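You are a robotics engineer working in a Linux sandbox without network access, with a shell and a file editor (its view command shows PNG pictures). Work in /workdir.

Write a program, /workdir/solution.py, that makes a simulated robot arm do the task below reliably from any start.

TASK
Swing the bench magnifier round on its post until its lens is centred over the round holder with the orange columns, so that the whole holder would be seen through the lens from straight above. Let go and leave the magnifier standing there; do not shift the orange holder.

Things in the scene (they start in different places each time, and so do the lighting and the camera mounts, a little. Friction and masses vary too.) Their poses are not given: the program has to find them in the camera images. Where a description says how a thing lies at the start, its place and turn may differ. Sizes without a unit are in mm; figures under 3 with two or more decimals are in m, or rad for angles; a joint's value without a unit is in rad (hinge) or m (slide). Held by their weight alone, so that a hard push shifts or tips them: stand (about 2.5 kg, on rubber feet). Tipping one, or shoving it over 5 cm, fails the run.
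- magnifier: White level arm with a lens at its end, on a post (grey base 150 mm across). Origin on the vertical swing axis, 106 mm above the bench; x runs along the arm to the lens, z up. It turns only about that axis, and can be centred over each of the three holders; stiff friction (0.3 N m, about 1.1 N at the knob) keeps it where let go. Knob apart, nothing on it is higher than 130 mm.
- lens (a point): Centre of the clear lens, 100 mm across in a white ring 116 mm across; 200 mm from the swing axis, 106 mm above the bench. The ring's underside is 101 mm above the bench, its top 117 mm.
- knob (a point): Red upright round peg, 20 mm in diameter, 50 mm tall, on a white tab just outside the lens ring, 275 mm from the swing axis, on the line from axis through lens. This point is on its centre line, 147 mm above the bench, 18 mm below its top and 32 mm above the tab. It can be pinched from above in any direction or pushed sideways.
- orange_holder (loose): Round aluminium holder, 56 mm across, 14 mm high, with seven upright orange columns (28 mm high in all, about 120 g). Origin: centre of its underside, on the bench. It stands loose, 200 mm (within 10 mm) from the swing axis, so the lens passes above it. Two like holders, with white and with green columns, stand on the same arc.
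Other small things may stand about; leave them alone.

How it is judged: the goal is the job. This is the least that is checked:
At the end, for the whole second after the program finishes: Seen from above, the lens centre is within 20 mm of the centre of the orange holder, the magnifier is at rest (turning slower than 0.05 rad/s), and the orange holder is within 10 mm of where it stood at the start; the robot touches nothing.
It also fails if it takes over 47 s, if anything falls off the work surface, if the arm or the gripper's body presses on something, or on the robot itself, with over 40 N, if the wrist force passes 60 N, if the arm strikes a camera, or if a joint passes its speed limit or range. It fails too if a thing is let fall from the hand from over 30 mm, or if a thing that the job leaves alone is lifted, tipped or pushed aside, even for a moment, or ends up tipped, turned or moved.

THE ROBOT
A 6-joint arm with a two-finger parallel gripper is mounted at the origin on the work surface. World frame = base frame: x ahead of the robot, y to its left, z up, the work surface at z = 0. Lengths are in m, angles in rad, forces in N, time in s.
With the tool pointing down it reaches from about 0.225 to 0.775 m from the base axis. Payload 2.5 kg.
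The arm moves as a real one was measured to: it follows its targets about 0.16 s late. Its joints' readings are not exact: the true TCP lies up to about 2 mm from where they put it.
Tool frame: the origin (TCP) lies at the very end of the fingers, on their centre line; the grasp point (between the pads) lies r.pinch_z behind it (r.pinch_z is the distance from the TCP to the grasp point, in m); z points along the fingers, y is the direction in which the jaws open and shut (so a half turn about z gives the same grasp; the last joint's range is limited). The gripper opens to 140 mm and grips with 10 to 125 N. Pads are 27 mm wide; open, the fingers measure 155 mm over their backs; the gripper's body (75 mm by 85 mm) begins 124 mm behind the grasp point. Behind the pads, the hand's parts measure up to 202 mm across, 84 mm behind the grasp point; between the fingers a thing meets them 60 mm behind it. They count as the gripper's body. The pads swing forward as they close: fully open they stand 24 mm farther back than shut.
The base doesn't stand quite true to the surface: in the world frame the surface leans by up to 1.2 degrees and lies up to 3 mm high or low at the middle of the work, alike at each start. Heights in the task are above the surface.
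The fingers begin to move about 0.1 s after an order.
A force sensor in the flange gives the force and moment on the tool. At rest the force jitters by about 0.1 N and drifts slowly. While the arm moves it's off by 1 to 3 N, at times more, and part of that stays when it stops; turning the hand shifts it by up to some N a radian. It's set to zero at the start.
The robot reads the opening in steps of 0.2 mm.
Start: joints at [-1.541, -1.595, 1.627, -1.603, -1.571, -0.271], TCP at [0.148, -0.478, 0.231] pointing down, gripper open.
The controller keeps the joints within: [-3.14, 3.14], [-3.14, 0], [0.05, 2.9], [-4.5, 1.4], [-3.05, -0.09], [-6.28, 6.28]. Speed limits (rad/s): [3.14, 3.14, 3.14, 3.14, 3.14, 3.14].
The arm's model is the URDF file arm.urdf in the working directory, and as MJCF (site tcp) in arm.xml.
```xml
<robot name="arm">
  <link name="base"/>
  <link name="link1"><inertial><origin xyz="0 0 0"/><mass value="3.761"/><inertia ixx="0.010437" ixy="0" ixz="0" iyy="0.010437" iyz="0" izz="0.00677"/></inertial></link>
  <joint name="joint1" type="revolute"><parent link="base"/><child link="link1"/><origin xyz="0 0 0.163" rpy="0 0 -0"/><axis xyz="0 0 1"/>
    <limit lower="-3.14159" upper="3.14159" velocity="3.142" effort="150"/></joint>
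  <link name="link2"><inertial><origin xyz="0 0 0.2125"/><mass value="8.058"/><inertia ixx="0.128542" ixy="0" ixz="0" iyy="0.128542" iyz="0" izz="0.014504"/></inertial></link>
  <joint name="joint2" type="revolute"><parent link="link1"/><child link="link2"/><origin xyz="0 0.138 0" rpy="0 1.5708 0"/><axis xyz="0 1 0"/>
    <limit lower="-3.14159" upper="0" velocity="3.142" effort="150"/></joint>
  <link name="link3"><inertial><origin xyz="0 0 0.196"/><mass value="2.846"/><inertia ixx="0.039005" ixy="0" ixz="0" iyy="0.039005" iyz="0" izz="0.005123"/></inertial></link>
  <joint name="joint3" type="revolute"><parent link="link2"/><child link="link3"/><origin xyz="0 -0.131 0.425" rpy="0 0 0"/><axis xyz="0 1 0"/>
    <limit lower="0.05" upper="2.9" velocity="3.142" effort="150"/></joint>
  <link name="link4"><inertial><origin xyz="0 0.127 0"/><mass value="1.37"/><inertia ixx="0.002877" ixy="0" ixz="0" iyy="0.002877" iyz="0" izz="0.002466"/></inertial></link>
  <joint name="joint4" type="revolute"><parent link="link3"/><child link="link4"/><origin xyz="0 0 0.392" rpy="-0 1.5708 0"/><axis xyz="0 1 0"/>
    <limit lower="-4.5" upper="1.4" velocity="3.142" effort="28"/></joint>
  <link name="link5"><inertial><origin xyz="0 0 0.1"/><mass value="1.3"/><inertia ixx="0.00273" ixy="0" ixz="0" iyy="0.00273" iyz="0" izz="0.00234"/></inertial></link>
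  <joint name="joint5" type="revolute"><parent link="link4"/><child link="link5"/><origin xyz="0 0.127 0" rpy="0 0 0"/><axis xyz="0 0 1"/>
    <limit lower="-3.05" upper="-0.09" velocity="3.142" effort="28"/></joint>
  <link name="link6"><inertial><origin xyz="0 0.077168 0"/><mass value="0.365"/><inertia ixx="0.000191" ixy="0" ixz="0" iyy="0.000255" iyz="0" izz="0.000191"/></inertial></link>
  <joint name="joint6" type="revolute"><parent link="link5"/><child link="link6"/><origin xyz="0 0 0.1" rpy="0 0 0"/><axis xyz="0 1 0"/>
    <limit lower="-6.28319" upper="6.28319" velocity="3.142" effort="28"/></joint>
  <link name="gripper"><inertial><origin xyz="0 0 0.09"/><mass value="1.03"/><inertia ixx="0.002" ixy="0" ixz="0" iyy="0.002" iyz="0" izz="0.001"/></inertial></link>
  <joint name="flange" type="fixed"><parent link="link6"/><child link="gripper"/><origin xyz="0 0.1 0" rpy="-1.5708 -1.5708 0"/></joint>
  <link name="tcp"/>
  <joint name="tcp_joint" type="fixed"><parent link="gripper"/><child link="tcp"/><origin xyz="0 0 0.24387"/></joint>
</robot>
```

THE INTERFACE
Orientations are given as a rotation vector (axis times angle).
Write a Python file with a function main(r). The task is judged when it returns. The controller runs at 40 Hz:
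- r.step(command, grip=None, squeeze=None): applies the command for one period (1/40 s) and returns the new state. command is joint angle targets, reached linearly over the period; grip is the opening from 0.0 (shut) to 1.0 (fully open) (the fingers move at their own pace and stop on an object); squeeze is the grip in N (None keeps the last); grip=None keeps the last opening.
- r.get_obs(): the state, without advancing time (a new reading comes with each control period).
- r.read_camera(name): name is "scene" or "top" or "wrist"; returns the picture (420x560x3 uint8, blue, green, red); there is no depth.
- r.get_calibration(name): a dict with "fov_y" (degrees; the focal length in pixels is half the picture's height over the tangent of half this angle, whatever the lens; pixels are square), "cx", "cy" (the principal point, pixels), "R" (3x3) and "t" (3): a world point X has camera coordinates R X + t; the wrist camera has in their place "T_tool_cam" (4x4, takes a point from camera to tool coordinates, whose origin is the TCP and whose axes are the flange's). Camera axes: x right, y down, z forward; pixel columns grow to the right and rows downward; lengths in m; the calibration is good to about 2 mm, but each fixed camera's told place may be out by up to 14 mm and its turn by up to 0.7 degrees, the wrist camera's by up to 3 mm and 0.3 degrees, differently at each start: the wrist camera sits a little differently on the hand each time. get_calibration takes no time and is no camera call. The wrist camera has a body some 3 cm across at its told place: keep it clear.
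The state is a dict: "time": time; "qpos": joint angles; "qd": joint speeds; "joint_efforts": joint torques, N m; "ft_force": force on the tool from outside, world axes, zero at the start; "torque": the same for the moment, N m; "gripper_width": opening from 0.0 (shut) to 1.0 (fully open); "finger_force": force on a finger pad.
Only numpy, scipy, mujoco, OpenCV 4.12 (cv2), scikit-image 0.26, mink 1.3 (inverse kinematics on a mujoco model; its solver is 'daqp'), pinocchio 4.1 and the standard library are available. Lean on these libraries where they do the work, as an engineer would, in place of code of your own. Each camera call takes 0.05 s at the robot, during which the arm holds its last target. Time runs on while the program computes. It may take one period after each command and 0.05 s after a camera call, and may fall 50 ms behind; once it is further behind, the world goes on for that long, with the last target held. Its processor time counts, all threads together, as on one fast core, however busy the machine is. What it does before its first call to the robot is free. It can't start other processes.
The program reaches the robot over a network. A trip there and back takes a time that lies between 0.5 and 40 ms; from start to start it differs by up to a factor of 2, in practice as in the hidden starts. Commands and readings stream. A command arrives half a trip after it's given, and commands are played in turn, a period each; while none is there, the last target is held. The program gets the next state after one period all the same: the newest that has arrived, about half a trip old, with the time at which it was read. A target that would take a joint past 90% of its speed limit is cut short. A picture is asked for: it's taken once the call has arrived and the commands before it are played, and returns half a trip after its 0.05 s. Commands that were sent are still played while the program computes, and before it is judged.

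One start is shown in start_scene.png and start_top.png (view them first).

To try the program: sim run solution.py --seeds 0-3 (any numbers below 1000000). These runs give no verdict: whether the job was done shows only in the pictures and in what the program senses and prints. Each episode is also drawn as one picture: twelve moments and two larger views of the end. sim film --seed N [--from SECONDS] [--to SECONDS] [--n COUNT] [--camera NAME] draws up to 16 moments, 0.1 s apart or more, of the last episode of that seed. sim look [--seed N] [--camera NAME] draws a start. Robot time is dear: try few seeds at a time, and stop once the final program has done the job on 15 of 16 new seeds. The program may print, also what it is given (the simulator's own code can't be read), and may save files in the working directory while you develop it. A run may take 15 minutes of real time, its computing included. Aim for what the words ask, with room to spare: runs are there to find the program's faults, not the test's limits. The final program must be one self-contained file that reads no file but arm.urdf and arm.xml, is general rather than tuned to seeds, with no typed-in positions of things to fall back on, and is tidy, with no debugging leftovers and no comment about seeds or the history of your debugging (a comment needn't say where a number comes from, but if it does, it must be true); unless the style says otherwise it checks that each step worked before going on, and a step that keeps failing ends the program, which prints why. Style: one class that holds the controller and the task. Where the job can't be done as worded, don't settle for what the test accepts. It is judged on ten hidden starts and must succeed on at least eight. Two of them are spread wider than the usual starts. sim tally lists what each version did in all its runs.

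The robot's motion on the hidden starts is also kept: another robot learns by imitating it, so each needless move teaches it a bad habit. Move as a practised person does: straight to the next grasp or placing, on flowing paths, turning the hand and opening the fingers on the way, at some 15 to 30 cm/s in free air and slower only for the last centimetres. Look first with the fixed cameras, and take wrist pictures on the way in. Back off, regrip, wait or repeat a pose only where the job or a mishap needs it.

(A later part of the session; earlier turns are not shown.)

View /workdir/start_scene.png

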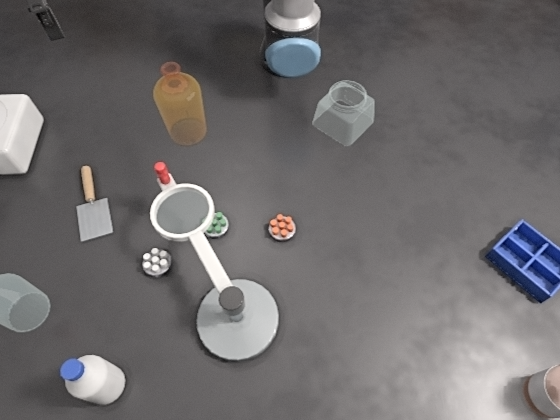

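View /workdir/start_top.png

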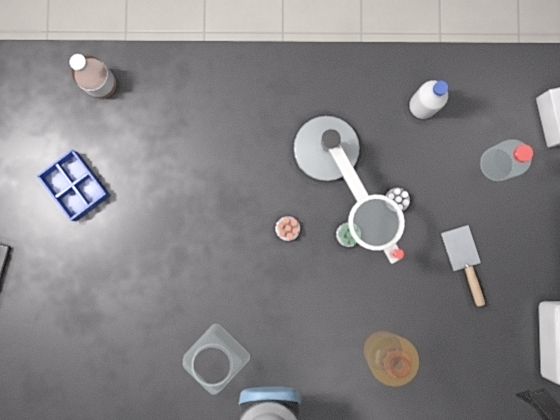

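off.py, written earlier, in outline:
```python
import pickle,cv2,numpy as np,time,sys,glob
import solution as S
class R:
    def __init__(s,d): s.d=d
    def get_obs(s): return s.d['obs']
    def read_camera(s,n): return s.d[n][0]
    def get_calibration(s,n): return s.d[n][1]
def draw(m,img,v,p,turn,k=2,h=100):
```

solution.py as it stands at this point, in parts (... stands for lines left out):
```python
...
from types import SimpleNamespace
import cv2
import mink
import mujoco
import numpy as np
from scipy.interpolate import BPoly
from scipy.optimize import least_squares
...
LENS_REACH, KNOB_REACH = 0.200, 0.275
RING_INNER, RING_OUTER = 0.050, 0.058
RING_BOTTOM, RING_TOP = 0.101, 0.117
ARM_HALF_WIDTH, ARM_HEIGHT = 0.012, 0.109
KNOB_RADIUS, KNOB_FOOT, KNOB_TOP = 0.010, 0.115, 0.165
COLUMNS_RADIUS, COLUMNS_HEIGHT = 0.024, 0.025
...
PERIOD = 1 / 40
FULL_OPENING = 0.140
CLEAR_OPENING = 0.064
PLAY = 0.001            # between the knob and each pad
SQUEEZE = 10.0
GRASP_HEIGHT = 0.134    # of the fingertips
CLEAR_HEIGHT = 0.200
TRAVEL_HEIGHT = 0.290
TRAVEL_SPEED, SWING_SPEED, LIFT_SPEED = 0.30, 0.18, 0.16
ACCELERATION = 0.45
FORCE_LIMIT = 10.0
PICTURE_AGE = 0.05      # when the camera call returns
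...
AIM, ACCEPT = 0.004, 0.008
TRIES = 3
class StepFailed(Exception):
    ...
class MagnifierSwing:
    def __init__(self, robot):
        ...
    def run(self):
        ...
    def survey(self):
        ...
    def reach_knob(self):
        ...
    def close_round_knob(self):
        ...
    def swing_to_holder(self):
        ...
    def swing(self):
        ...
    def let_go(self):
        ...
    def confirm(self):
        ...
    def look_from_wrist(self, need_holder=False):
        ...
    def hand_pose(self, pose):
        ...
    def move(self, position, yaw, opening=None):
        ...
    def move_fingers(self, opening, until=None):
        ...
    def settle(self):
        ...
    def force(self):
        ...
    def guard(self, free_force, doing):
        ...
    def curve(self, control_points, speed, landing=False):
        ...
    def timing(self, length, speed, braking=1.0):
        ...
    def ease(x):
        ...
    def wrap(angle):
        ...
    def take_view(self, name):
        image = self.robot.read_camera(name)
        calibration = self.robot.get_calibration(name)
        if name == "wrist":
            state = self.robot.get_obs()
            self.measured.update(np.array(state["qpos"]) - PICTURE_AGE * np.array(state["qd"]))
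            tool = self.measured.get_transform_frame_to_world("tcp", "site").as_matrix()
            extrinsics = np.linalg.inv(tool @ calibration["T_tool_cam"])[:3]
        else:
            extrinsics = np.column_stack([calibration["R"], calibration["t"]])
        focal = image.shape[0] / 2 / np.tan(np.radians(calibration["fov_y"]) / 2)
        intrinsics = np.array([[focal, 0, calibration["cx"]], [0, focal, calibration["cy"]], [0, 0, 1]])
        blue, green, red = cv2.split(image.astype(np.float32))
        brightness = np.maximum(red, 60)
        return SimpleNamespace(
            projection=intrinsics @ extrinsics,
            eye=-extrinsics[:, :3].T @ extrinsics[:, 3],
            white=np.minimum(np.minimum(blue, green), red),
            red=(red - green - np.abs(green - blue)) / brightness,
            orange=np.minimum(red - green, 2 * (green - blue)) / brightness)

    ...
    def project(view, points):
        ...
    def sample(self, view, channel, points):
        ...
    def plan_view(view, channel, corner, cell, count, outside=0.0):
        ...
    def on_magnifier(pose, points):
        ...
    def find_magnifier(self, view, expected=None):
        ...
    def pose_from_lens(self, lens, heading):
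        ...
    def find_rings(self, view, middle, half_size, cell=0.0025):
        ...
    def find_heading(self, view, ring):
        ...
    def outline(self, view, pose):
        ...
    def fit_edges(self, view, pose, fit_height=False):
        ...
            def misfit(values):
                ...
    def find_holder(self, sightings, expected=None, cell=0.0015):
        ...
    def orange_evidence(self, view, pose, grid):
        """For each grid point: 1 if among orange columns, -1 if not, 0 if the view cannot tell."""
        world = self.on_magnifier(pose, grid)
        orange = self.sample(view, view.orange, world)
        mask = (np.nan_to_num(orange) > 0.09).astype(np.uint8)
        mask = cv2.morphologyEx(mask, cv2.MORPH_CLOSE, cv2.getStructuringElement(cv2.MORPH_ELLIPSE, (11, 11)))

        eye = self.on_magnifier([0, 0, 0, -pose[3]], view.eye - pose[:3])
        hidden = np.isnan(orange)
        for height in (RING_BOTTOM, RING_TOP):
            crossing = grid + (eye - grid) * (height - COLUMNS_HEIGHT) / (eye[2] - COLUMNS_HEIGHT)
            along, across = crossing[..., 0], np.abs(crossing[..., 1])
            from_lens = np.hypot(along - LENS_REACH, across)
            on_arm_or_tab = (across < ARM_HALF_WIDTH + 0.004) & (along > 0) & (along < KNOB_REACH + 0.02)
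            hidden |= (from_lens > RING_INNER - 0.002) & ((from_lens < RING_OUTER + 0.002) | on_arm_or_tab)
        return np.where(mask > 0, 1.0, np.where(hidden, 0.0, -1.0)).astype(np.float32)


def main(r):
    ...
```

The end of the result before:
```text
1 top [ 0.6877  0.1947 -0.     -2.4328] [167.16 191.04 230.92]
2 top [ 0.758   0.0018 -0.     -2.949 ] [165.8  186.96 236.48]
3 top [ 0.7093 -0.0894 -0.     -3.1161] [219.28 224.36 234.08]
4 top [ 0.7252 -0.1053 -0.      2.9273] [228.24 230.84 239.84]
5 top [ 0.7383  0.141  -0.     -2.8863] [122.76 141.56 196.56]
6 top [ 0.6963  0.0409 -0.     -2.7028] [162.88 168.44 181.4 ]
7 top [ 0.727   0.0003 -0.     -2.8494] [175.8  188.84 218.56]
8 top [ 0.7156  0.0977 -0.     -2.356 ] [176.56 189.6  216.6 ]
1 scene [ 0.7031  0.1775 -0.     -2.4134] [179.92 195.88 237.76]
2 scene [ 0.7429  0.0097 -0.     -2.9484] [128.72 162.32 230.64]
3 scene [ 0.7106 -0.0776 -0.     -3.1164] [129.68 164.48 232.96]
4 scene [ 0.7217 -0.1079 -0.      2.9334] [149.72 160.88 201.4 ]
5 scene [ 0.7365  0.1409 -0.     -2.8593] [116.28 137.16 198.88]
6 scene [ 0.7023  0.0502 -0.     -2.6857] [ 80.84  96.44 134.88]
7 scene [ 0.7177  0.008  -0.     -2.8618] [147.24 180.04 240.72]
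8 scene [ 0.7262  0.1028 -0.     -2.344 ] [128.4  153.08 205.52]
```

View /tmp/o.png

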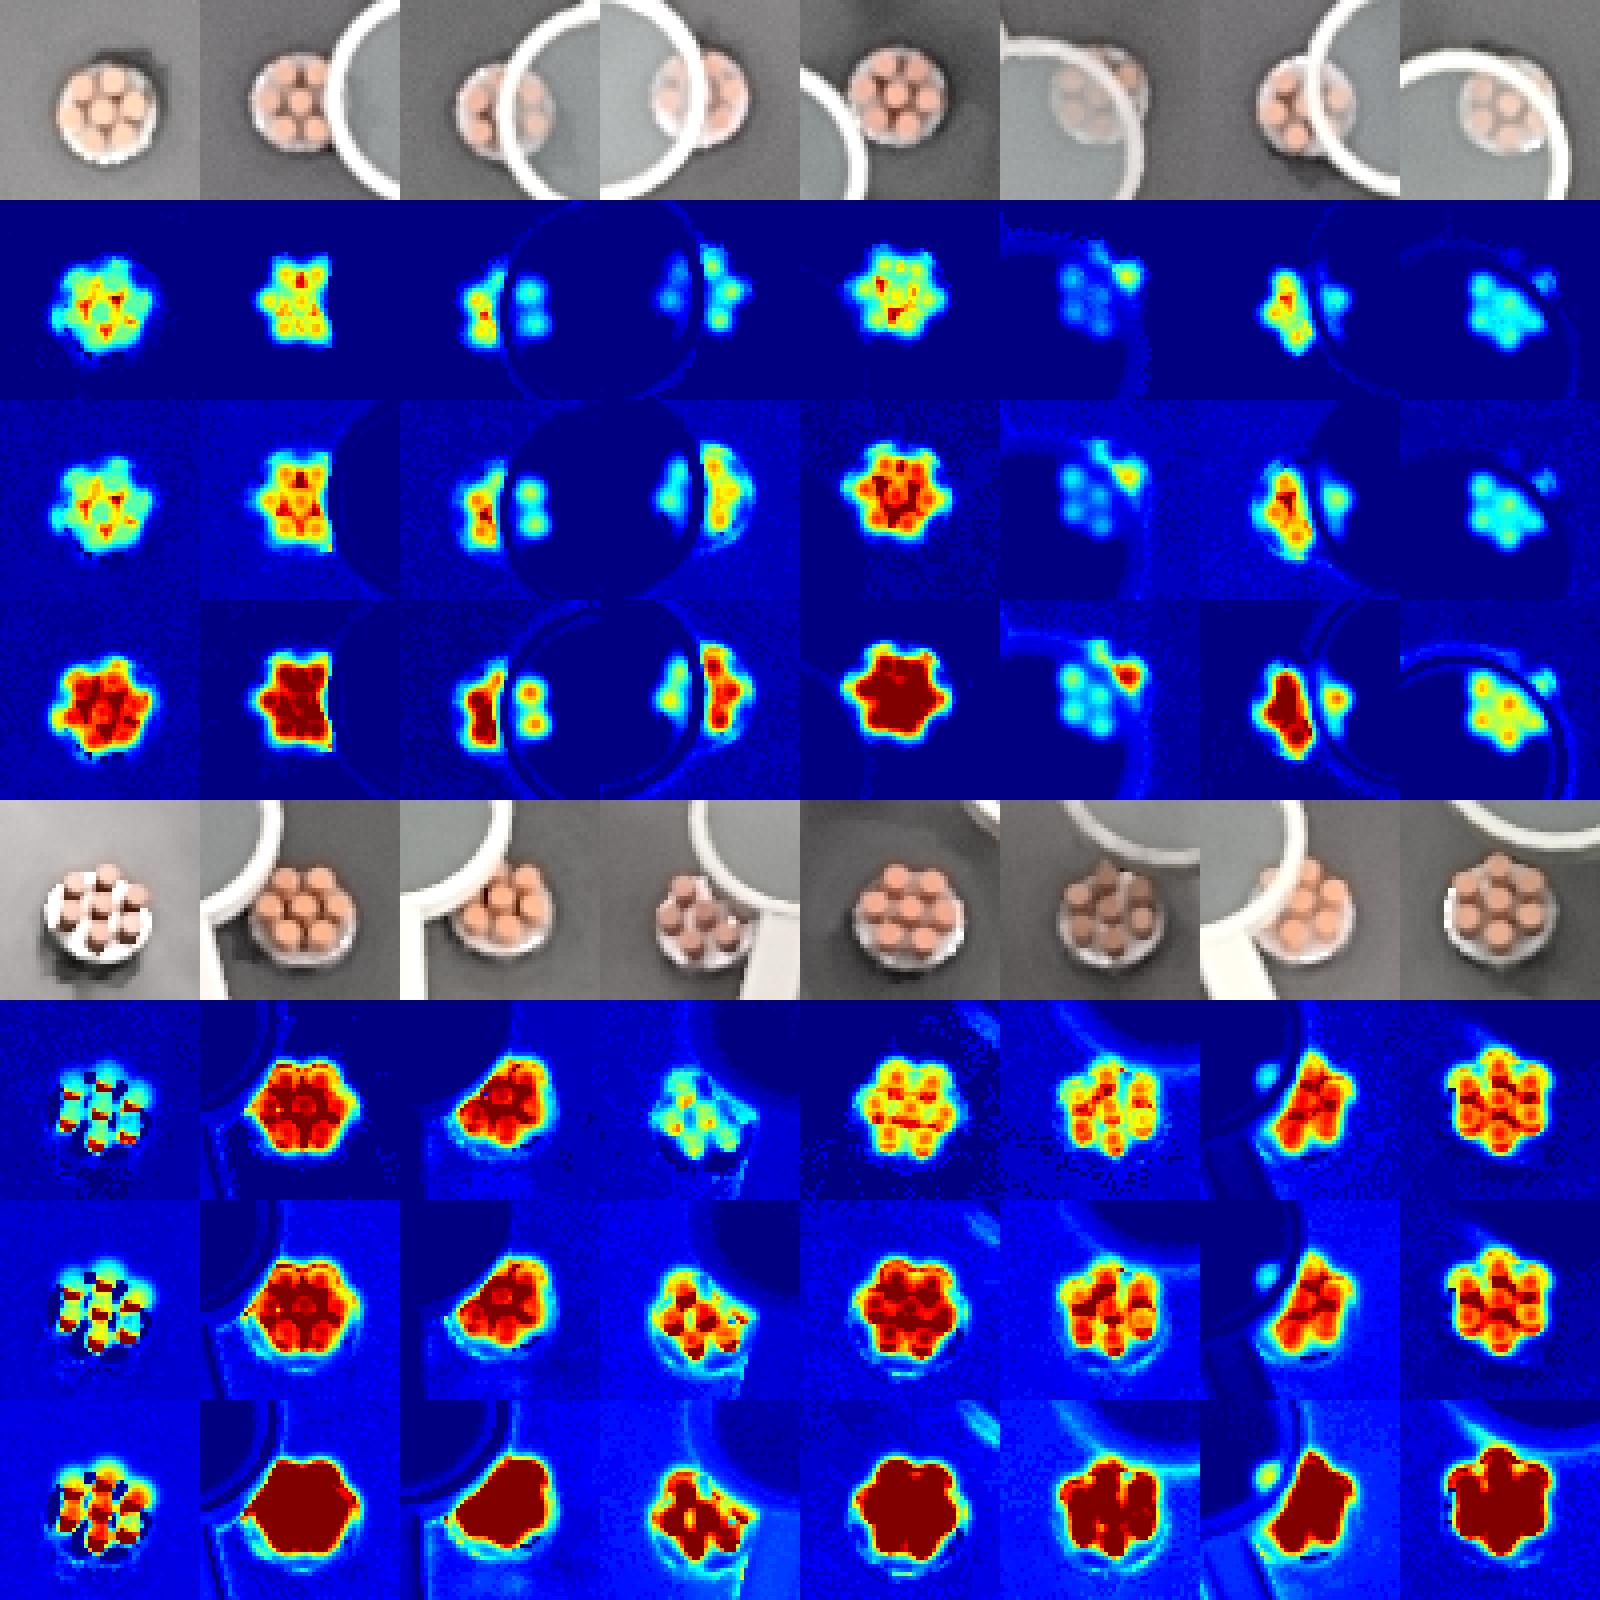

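```bash
cd /workdir; python3 - <<'E'
s=open('solution.py').read()
s=s.replace("""        blue, green, red = cv2.split(image.astype(np.float32))
""","""        bench_colour = np.median(image[::8, ::8].reshape(-1, 3), axis=0)
        gains = (bench_colour.mean() / bench_colour).astype(np.float32)
        blue, green, red = (gain * channel for gain, channel in zip(gains, cv2.split(image)))
""")
s=s.replace("orange=np.minimum(red - green, 2 * (green - blue)) / brightness","orange=np.min([red - blue, 3 * (red - green), 6 * (green - blue)], axis=0) / brightness")
old=s[s.index("        world = self.on_magnifier(pose, grid)"):s.index("\n\ndef main")]
s=s.replace(old,"""        orange = self.sample(view, view.orange, self.on_magnifier(pose, grid))
        hidden = np.isnan(orange)
        eye = self.on_magnifier([0, 0, 0, -pose[3]], view.eye - pose[:3])
        for height in (RING_BOTTOM, RING_TOP):
            crossing = grid + (eye - grid) * (height - COLUMNS_HEIGHT) / (eye[2] - COLUMNS_HEIGHT)
            along, across = crossing[..., 0], np.abs(crossing[..., 1])
            from_lens = np.hypot(along - LENS_REACH, across)
            on_arm_or_tab = (across < ARM_HALF_WIDTH + 0.004) & (along > 0) & (along < KNOB_REACH + 0.02)
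            hidden |= (from_lens > RING_INNER - 0.002) & ((from_lens < RING_OUTER + 0.002) | on_arm_or_tab)

        threshold = np.where(from_lens < RING_INNER, 0.05, 0.13)    # the lens pales colours
        mask = (~hidden & (np.nan_to_num(orange) > threshold)).astype(np.uint8)
        mask = cv2.morphologyEx(mask, cv2.MORPH_CLOSE, cv2.getStructuringElement(cv2.MORPH_ELLIPSE, (11, 11)))
        return np.where(mask > 0, 1.0, np.where(hidden, 0.0, -1.0)).astype(np.float32)
""")
open('solution.py','w').write(s)
E
python3 off.py
cat > devtail.py <<'E'


class Rec:
    def __init__(s,r): s.r=r; s.log=[]; s.pics=[]; s.pinch_z=r.pinch_z
    def get_obs(s): return s.r.get_obs()
    def get_calibration(s,n): return s.r.get_calibration(n)
    def step(s,q,grip=None,squeeze=None):
        o=s.r.step(q,grip=grip,squeeze=squeeze); s.log.append((np.array(q),grip,o)); return o
    def read_camera(s,n):
        a=s.r.get_obs(); im=s.r.read_camera(n); s.pics.append(dict(n=n,im=im,cal=s.r.get_calibration(n),before=a,obs=s.r.get_obs())); return im
def main(r):
    import pickle,hashlib
    np.set_printoptions(precision=4,suppress=True)
    rec=Rec(r); m=MagnifierSwing(rec); f=m.look_from_wrist; notes=[]
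    def g(*a,**k):
        pr=(m.pose.copy(),m.turn)
        try: f(*a,**k)
        finally:
            rec.pics[-1].update(prior=pr,pose=m.pose.copy(),turn=m.turn)
            notes.append((r.get_obs()['time'],pr,m.pose.copy(),m.turn,m.position.copy()))
    m.look_from_wrist=g
    try: m.run()
    finally:
        print('prior',notes[0][1] if notes else None)
        for t,pr,p,T,pos in notes: print(f'{t:.2f}',p,f'turn {T:.4f} knob-hand mm',np.round(1000*(m.on_magnifier(p,[KNOB_REACH,0,GRASP_HEIGHT])-pos),1))
        rec.read_camera('top'); rec.read_camera('scene')
        h=hashlib.md5(rec.pics[0]['im'].tobytes()).hexdigest()[:6]; print('log',h)
        pickle.dump((rec.log,rec.pics),open(f'data/r_{h}.pkl','wb'))
E
cat solution.py devtail.py > dev.py; sim run dev.py --seeds 1
```

```text
1 [array([ 0.6877,  0.1946, -0.    , -2.4329]), array([ 0.7031,  0.1776, -0.    , -2.413 ])] -1.018089000536631 [np.float64(-1.015385422847166), np.float64(-1.0212160093548497)] 0.124
2 [array([ 0.7581,  0.0018, -0.    , -2.9491]), array([ 0.7428,  0.0096, -0.    , -2.9485])] -0.3706907944169532 [np.float64(-0.367040780789868), np.float64(-0.37460179575483776)] 0.111
3 [array([ 0.7093, -0.0894, -0.    , -3.1163]), array([ 0.7106, -0.0776, -0.    , -3.1165])] -0.2568236661174191 [np.float64(-0.25040131223111894), np.float64(-0.2663296178070399)] 0.113
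4 [array([ 0.7252, -0.1053, -0.    ,  2.9267]), array([ 0.7217, -0.108 , -0.    ,  2.9326])] 0.3237989570426003 [np.float64(0.3170584606558464), np.float64(0.33545015324188154)] 0.107
5 [array([ 0.7383,  0.141 , -0.    , -2.886 ]), array([ 0.7366,  0.1409, -0.    , -2.8592])] 0.44181497163718686 [np.float64(0.4426590719531524), np.float64(0.4362736918849884)] 0.108
6 [array([ 0.6963,  0.0409, -0.    , -2.7028]), array([ 0.7024,  0.0502, -0.    , -2.6856])] 0.2606840584861396 [np.float64(0.2623928466180443), np.float64(0.25809948764075313)] 0.109
7 [array([ 0.7271,  0.0003, -0.    , -2.8502]), array([ 0.7177,  0.0081, -0.    , -2.8611])] -0.29781517373589317 [np.float64(-0.29302320225489853), np.float64(-0.3077150041209884)] 0.109
8 [array([ 0.7156,  0.0977, -0.    , -2.3557]), array([ 0.7262,  0.1028, -0.    , -2.3443])] 0.24320012266491153 [np.float64(0.23831825552253202), np.float64(0.2507873004900065)] 0.109
[ 0.1481 -0.4776  0.2312] -1.2700043267939278
seed 1: ran (9.28 s, 0.1 s of it while the program computed)
  peaks (forces smoothed over 0.04 s; joint_speed as a share of its limit): {'wrist_N': 2.28, 'joint_speed': 0.34}
  printed:
    Done: along its arc the lens is 2.6 mm from the holder's centre.
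    prior (array([ 0.6877,  0.1946, -0.    , -2.4329]), np.float64(-1.018089000536631))
    2.88 [ 0.6964  0.1741 -0.0028 -2.4372] turn -1.0185 knob-hand mm [  8.2 -19.1 -78.8]
    4.12 [ 0.695   0.1746 -0.0028 -2.4304] turn -1.0172 knob-hand mm [-0.2 -0.9  0. ]
    6.49 [ 0.6967  0.1749 -0.0047 -3.4455] turn -0.0140 knob-hand mm [ 1.2 -1.2 -1.8]
    7.79 [ 0.6964  0.1741 -0.0046 -3.4495] turn -0.0128 knob-hand mm [  1.3  -1.  -65.9]
    log ca628c
seed 1 drawn, picture: /workdir/pics/film_9_1.png
1 run
```

View /workdir/pics/film_9_1.png

```bash
cd /workdir; cat > rv.py <<'E'
from off import *
import mujoco
def wview(P):
    m=S.MagnifierSwing(R({'obs':P['obs'],P['n']:(P['im'],P['cal'])})); return m,m.take_view(P['n'])
if __name__=='__main__':
  rows=[]
  for h in sys.argv[1:]:
    log,pics=pickle.load(open(f'data/r_{h}.pkl','rb')); ims=[]
    for P in pics:
        if P['n']=='wrist':
            m,v=wview(P); ims.append(draw(m,P['im'],v,P['pose'],P['turn'],k=1,h=210)); print(P['before']['time'],P['obs']['time'])
    rows+= (ims+[ims[0]*0]*4)[:4]
    if len(sys.argv)==2:
      M=mujoco.MjModel.from_xml_path('arm.xml');D=mujoco.MjData(M)
      def fk(q): D.qpos[:]=q;mujoco.mj_kinematics(M,D);return D.site_xpos[0].copy()
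      for i in range(1,len(log),3):
        q,g,o=log[i];p=fk(o['qpos']);print(f"{o['time']:.2f}",fk(q),p,f"v {np.linalg.norm(fk(o['qpos']+.001*o['qd'])-p)*1000:.3f} w {o['gripper_width']*140:.1f} ff {o['finger_force']:.1f}",o['ft_force'].round(1))
  k=2 if len(sys.argv)==2 else 4
  cv2.imwrite('/tmp/o.png',np.vstack([np.hstack(rows[i:i+k]) for i in range(0,len(rows),k)]))
E
python3 rv.py ca628c
```

View /tmp/o.png

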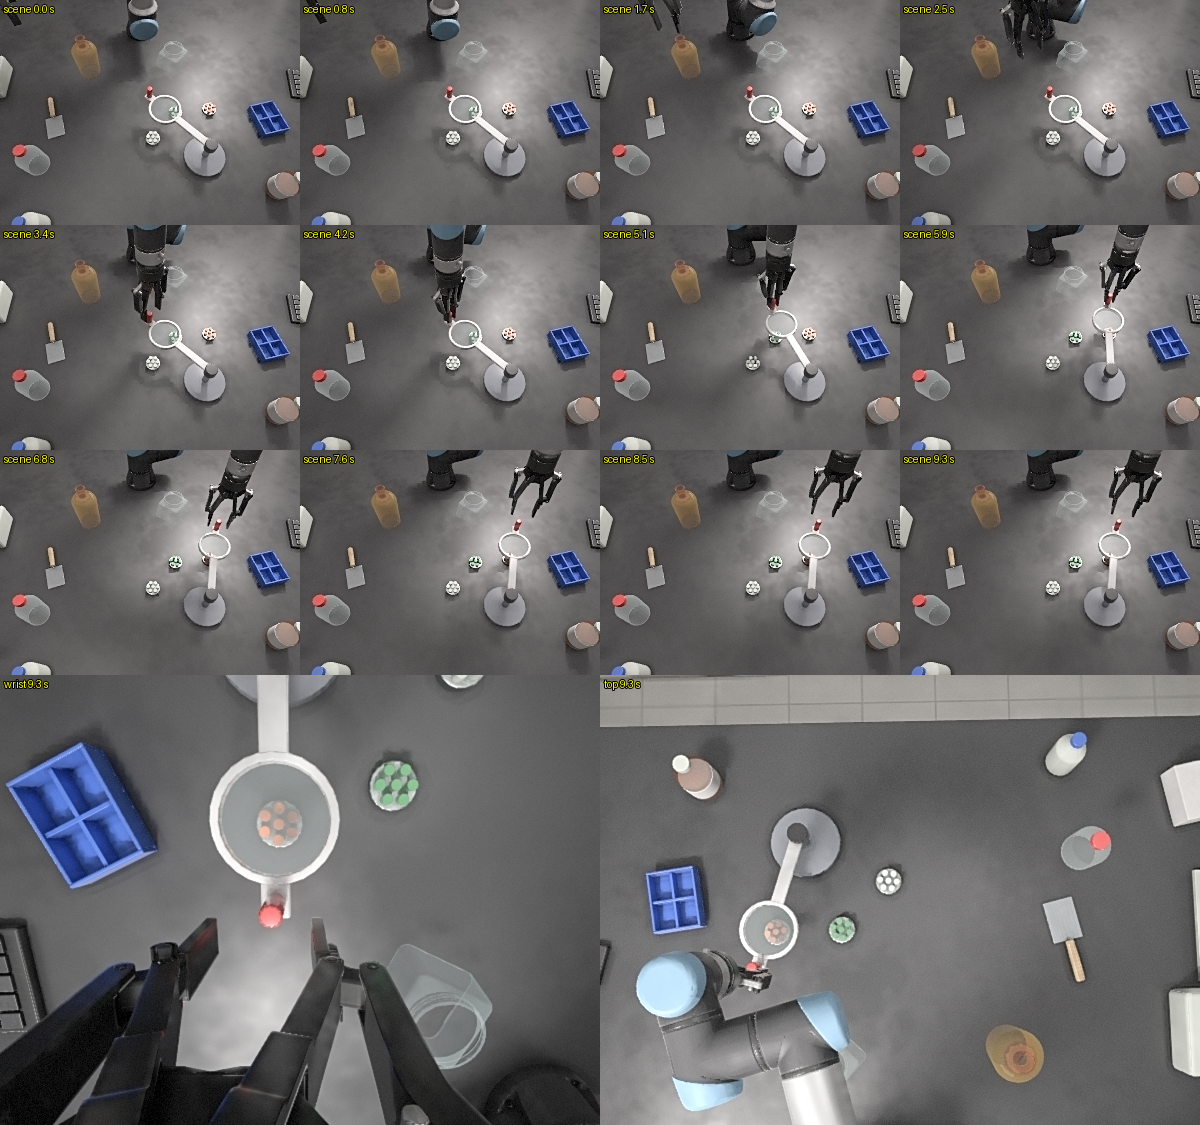

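```text
2.7917 2.8833
4.0333 4.125
6.4 6.4917
7.6917 7.7917
0.32 [ 0.1482 -0.4775  0.2312] [ 0.1481 -0.4776  0.2312] v 0.001 w 140.0 ff 0.0 [-0.   0.   0.1]
0.39 [ 0.1487 -0.4767  0.2318] [ 0.1482 -0.4776  0.2312] v 0.002 w 140.0 ff 0.0 [-0.1 -0.1 -0.1]
0.47 [ 0.1503 -0.4743  0.2335] [ 0.1482 -0.4774  0.2313] v 0.006 w 128.1 ff 0.0 [-0.   0.2 -0.1]
0.54 [ 0.1535 -0.4695  0.2364] [ 0.1487 -0.4767  0.2317] v 0.022 w 109.4 ff 0.0 [ 0.   0.  -0.4]
0.62 [ 0.1587 -0.4618  0.2403] [ 0.1499 -0.4748  0.233 ] v 0.050 w 90.5 ff 0.0 [-0.3 -0.3 -0.8]
0.69 [ 0.166  -0.4509  0.2447] [ 0.1526 -0.4709  0.2353] v 0.090 w 71.8 ff 0.0 [-0.6 -0.6 -1.4]
0.77 [ 0.1753 -0.4371  0.2491] [ 0.1569 -0.4645  0.2386] v 0.136 w 64.1 ff 0.0 [ 0.2  0.1 -0.6]
0.84 [ 0.1862 -0.4208  0.2535] [ 0.1633 -0.4551  0.2425] v 0.182 w 64.1 ff 0.0 [-0.3 -0.6  0.4]
0.92 [ 0.1982 -0.4029  0.2575] [ 0.1716 -0.443   0.2468] v 0.225 w 64.1 ff 0.0 [-0.7 -0.  -0.5]
0.99 [ 0.2105 -0.3845  0.261 ] [ 0.1816 -0.4283  0.2512] v 0.259 w 64.1 ff 0.0 [ 0.6 -0.1 -0.1]
1.07 [ 0.2229 -0.3661  0.2641] [ 0.1929 -0.4118  0.2553] v 0.283 w 64.1 ff 0.0 [-0.2  0.4  0.1]
1.14 [ 0.2353 -0.3476  0.2668] [ 0.2049 -0.3941  0.2591] v 0.292 w 64.1 ff 0.0 [-0.4  1.1 -1.2]
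1.22 [ 0.2477 -0.3291  0.2693] [ 0.2171 -0.376   0.2624] v 0.295 w 64.1 ff 0.0 [ 1.2  1.5 -0.1]
1.29 [ 0.2601 -0.3106  0.2715] [ 0.2295 -0.3577  0.2654] v 0.297 w 64.1 ff 0.0 [1.3 1.8 1.5]
1.37 [ 0.2725 -0.2921  0.2735] [ 0.2419 -0.3393  0.268 ] v 0.298 w 64.1 ff 0.0 [2.4 2.7 1.3]
1.44 [ 0.285  -0.2735  0.2753] [ 0.2543 -0.3208  0.2703] v 0.298 w 64.1 ff 0.0 [ 3.8  3.2 -1. ]
1.52 [ 0.2974 -0.255   0.277 ] [ 0.2667 -0.3023  0.2725] v 0.300 w 64.1 ff 0.0 [1.9 2.3 0.5]
1.59 [ 0.3099 -0.2364  0.2784] [ 0.2791 -0.2838  0.2743] v 0.299 w 64.1 ff 0.0 [ 0.9  5.2 -0.9]
1.67 [ 0.3223 -0.2178  0.2798] [ 0.2916 -0.2653  0.2761] v 0.298 w 64.1 ff 0.0 [ 0.6  5.1 -0.1]
1.74 [ 0.3348 -0.1993  0.2809] [ 0.304  -0.2468  0.2776] v 0.299 w 64.1 ff 0.0 [ 0.8  4.5 -0.9]
1.82 [ 0.3472 -0.1807  0.282 ] [ 0.3165 -0.2282  0.279 ] v 0.300 w 64.1 ff 0.0 [2.  5.8 0.7]
1.89 [ 0.3597 -0.1621  0.2828] [ 0.3289 -0.2097  0.2803] v 0.298 w 64.1 ff 0.0 [1.4 5.2 1.2]
1.97 [ 0.3722 -0.1435  0.2835] [ 0.3413 -0.1911  0.2814] v 0.299 w 64.1 ff 0.0 [1.5 7.3 0.5]
2.04 [ 0.3847 -0.1249  0.284 ] [ 0.3538 -0.1726  0.2823] v 0.297 w 64.1 ff 0.0 [0.6 6.6 0.4]
2.12 [ 0.3971 -0.1063  0.2842] [ 0.3662 -0.154   0.2831] v 0.299 w 64.1 ff 0.0 [ 0.7  6.9 -0.6]
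2.19 [ 0.4096 -0.0877  0.2841] [ 0.3786 -0.1355  0.2837] v 0.299 w 64.1 ff 0.0 [ 2.4  8.5 -0.6]
2.27 [ 0.4221 -0.0691  0.2835] [ 0.3911 -0.1169  0.284 ] v 0.298 w 64.1 ff 0.0 [1.9 7.  1. ]
2.34 [ 0.4345 -0.0505  0.2822] [ 0.4035 -0.0983  0.2841] v 0.296 w 64.1 ff 0.0 [0.5 8.4 0.5]
2.42 [ 0.4469 -0.032   0.2797] [ 0.416  -0.0798  0.2837] v 0.296 w 64.1 ff 0.0 [0.5 6.5 1.1]
2.49 [ 0.459  -0.014   0.2747] [ 0.4285 -0.0612  0.2827] v 0.298 w 64.1 ff 0.0 [0.6 8.8 0.1]
2.57 [0.4697 0.0018 0.2644] [ 0.4409 -0.0428  0.2806] v 0.298 w 64.1 ff 0.0 [ 0.1  8.5 -0.6]
2.64 [0.4758 0.011  0.247 ] [ 0.453  -0.0248  0.2763] v 0.292 w 64.1 ff 0.0 [0.8 8.9 1.8]
2.72 [0.4779 0.0142 0.2279] [ 0.4638 -0.0088  0.2676] v 0.273 w 64.1 ff 0.0 [0.8 8.6 2. ]
2.79 [0.4786 0.0152 0.2099] [0.4714 0.0028 0.2538] v 0.256 w 64.1 ff 0.0 [0.3 9.9 2.2]
2.96 [0.4793 0.0143 0.1936] [0.4774 0.0134 0.2197] v 0.124 w 64.1 ff 0.0 [-1.3  8.8 -1.3]
3.03 [0.4806 0.0113 0.1789] [0.4785 0.0144 0.2112] v 0.132 w 64.1 ff 0.0 [0.3 9.3 1.4]
3.11 [0.4823 0.0072 0.1661] [0.4794 0.0139 0.1995] v 0.172 w 64.1 ff 0.0 [-0.1  8.7  0.4]
3.18 [0.4841 0.0028 0.1554] [0.4805 0.012  0.1863] v 0.184 w 64.1 ff 0.0 [-0.7  9.3  0.1]
3.26 [ 0.4857 -0.001   0.1468] [0.4818 0.0087 0.1734] v 0.173 w 64.1 ff 0.0 [ 0.1  9.5 -0.3]
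3.33 [ 0.4866 -0.0035  0.1404] [0.4834 0.0049 0.162 ] v 0.151 w 64.1 ff 0.0 [-1.2  9.  -1. ]
3.41 [ 0.4868 -0.0039  0.136 ] [0.4848 0.0012 0.1524] v 0.124 w 64.1 ff 0.0 [0.4 8.5 0.2]
3.48 [ 0.4868 -0.0039  0.1333] [ 0.4859 -0.0016  0.1448] v 0.092 w 64.1 ff 0.0 [ 0.3  8.9 -0.5]
3.56 [ 0.4868 -0.0039  0.1318] [ 0.4864 -0.003   0.1394] v 0.064 w 64.1 ff 0.0 [-0.5  8.6 -0.3]
3.63 [ 0.4868 -0.0039  0.1313] [ 0.4866 -0.0036  0.1356] v 0.039 w 64.1 ff 0.0 [-0.1  8.7 -0.5]
3.71 [ 0.4868 -0.0039  0.1312] [ 0.4867 -0.0038  0.1333] v 0.022 w 64.1 ff 0.0 [-0.2  9.1 -0.6]
3.78 [ 0.4868 -0.0039  0.1312] [ 0.4868 -0.0039  0.1321] v 0.012 w 64.1 ff 0.0 [-0.5  9.3 -0.1]
3.86 [ 0.4868 -0.0039  0.1312] [ 0.4868 -0.0039  0.1315] v 0.004 w 63.1 ff 0.0 [-0.4  9.4  0. ]
3.93 [ 0.4868 -0.0039  0.1312] [ 0.4868 -0.0039  0.1313] v 0.005 w 45.9 ff 0.0 [-0.8  9.3  0.3]
4.01 [ 0.4868 -0.0039  0.1312] [ 0.4868 -0.0039  0.1312] v 0.003 w 27.0 ff 0.0 [-0.7  9.5  0.1]
4.17 [ 0.4868 -0.0039  0.1312] [ 0.4868 -0.004   0.1312] v 0.002 w 21.9 ff 0.0 [-0.5  9.1  0.3]
4.25 [ 0.4857 -0.0026  0.1312] [ 0.4868 -0.0039  0.1312] v 0.000 w 21.9 ff 0.0 [-0.6  9.   0.2]
4.33 [0.4826 0.0011 0.1312] [ 0.4867 -0.0038  0.1312] v 0.004 w 21.9 ff 0.6 [0.4 8.3 0.1]
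4.40 [0.4774 0.0077 0.1312] [ 0.4859 -0.0028  0.1312] v 0.033 w 21.9 ff 0.6 [1.1 7.8 0.4]
4.47 [0.4705 0.017  0.1312] [0.4835 0.0001 0.1312] v 0.070 w 21.9 ff 0.6 [ 1.6  7.2 -0.3]
4.55 [0.4631 0.0279 0.1312] [0.4793 0.0054 0.1311] v 0.111 w 21.9 ff 0.6 [ 2.8  7.6 -0.3]
4.62 [0.4562 0.0394 0.1312] [0.4734 0.0133 0.1311] v 0.147 w 21.9 ff 0.6 [ 2.6  6.6 -1. ]
4.70 [0.4499 0.0512 0.1312] [0.4668 0.023  0.1311] v 0.166 w 21.9 ff 0.6 [ 1.5  5.7 -2. ]
4.78 [0.4441 0.0632 0.1312] [0.4601 0.0338 0.1312] v 0.173 w 21.9 ff 0.6 [ 1.4  6.6 -0.7]
4.85 [0.439  0.0755 0.1312] [0.4537 0.0452 0.1312] v 0.176 w 21.9 ff 0.6 [ 2.   6.7 -0.9]
4.92 [0.4344 0.0881 0.1312] [0.4477 0.057  0.1312] v 0.177 w 21.9 ff 0.6 [ 1.3  6.7 -1.8]
5.00 [0.4305 0.1009 0.1312] [0.4423 0.0692 0.1312] v 0.178 w 21.9 ff 0.6 [ 0.8  5.7 -0.3]
5.08 [0.4272 0.1138 0.1312] [0.4375 0.0815 0.1312] v 0.177 w 21.9 ff 0.6 [ 1.2  6.5 -1. ]
5.15 [0.4245 0.1269 0.1312] [0.4333 0.0942 0.1313] v 0.177 w 21.9 ff 0.6 [ 2.1  5.6 -0.2]
5.22 [0.4224 0.1401 0.1312] [0.4297 0.107  0.1312] v 0.178 w 21.9 ff 0.6 [ 2.5  6.7 -0.6]
5.30 [0.421  0.1533 0.1312] [0.4266 0.1199 0.1312] v 0.178 w 21.9 ff 0.6 [ 1.9  5.  -0.4]
5.38 [0.4203 0.1667 0.1312] [0.4242 0.133  0.1312] v 0.178 w 21.9 ff 0.6 [ 2.   4.9 -2.3]
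5.45 [0.4202 0.18   0.1312] [0.4225 0.1461 0.1312] v 0.177 w 21.9 ff 0.6 [ 2.5  4.9 -1.4]
5.53 [0.4208 0.1934 0.1312] [0.4214 0.1594 0.1312] v 0.179 w 21.9 ff 0.6 [ 2.8  4.5 -0.3]
5.60 [0.422  0.2067 0.1312] [0.4209 0.1727 0.1312] v 0.177 w 21.9 ff 0.6 [ 1.8  5.5 -1.7]
5.67 [0.4238 0.2199 0.1312] [0.4211 0.186  0.1312] v 0.177 w 21.9 ff 0.6 [ 2.5  4.9 -1.2]
5.75 [0.4263 0.2328 0.1312] [0.4219 0.1992 0.1312] v 0.177 w 21.9 ff 0.6 [ 2.4  5.5 -1.7]
5.83 [0.4289 0.2441 0.1312] [0.4234 0.2124 0.1312] v 0.178 w 21.9 ff 0.6 [ 1.7  3.8 -1.2]
5.90 [0.4312 0.2522 0.1312] [0.4255 0.2253 0.1312] v 0.168 w 21.9 ff 0.6 [ 1.3  4.5 -1.2]
5.97 [0.4325 0.2567 0.1312] [0.4278 0.2369 0.1312] v 0.146 w 21.9 ff 0.5 [ 0.9  3.6 -1.2]
6.05 [0.433  0.2583 0.1312] [0.43   0.2461 0.1312] v 0.107 w 21.9 ff 0.5 [ 3.1  3.5 -0. ]
6.12 [0.4331 0.2584 0.1312] [0.4315 0.2524 0.1312] v 0.067 w 21.9 ff 0.5 [ 2.8  4.2 -0.5]
6.20 [0.4331 0.2584 0.1312] [0.4324 0.2558 0.1312] v 0.032 w 21.9 ff 0.5 [2.1 4.1 0.1]
6.28 [0.4331 0.2584 0.1312] [0.4329 0.2573 0.1312] v 0.013 w 21.9 ff 0.5 [2.5 3.2 0.1]
6.35 [0.4331 0.2584 0.1312] [0.433  0.2579 0.1312] v 0.005 w 21.9 ff 0.5 [ 2.3  2.8 -0.7]
6.52 [0.4331 0.2584 0.1312] [0.4331 0.2582 0.1312] v 0.000 w 21.9 ff 0.5 [ 2.2  2.8 -0.3]
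6.59 [0.4331 0.2584 0.1312] [0.4331 0.2582 0.1312] v 0.001 w 21.9 ff 0.5 [ 2.6  3.  -0.5]
6.67 [0.4331 0.2584 0.1312] [0.4331 0.2583 0.1312] v 0.002 w 28.0 ff 0.0 [1.8 4.2 0.6]
6.74 [0.4331 0.2584 0.1313] [0.4331 0.2584 0.1312] v 0.002 w 46.5 ff 0.0 [1.9 4.3 0.2]
6.82 [0.4331 0.2584 0.1331] [0.4331 0.2584 0.1312] v 0.000 w 63.1 ff 0.0 [ 1.9  4.3 -0.1]
6.89 [0.4331 0.2584 0.138 ] [0.433  0.2584 0.1314] v 0.009 w 64.1 ff 0.0 [ 1.8  4.  -0.3]
6.97 [0.4331 0.2584 0.1464] [0.433  0.2584 0.1329] v 0.033 w 64.1 ff 0.0 [ 2.2  4.5 -0.1]
7.04 [0.4331 0.2584 0.1574] [0.4329 0.2584 0.1367] v 0.070 w 64.1 ff 0.0 [ 2.5  4.7 -1.5]
7.12 [0.4331 0.2584 0.1691] [0.4329 0.2584 0.1434] v 0.110 w 64.1 ff 0.0 [ 1.3  5.5 -0.5]
7.19 [0.4331 0.2584 0.1801] [0.4331 0.2584 0.1527] v 0.136 w 64.1 ff 0.0 [ 1.7  4.7 -0.9]
7.27 [0.4331 0.2584 0.1885] [0.4332 0.2585 0.1634] v 0.147 w 64.1 ff 0.0 [ 2.3  3.6 -0.5]
7.34 [0.4331 0.2584 0.1935] [0.4333 0.2585 0.174 ] v 0.133 w 64.1 ff 0.0 [1.7 4.5 0.1]
7.42 [0.4331 0.2584 0.1952] [0.4333 0.2585 0.183 ] v 0.102 w 64.1 ff 0.0 [ 1.7  4.3 -0.1]
7.49 [0.4331 0.2584 0.1953] [0.4333 0.2585 0.1894] v 0.066 w 64.1 ff 0.0 [2.3 4.5 0.8]
7.57 [0.4331 0.2584 0.1953] [0.4333 0.2585 0.1929] v 0.030 w 64.1 ff 0.0 [1.7 4.4 0. ]
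7.64 [0.4331 0.2584 0.1953] [0.4332 0.2585 0.1944] v 0.013 w 64.1 ff 0.0 [ 2.3  4.2 -0.2]
```

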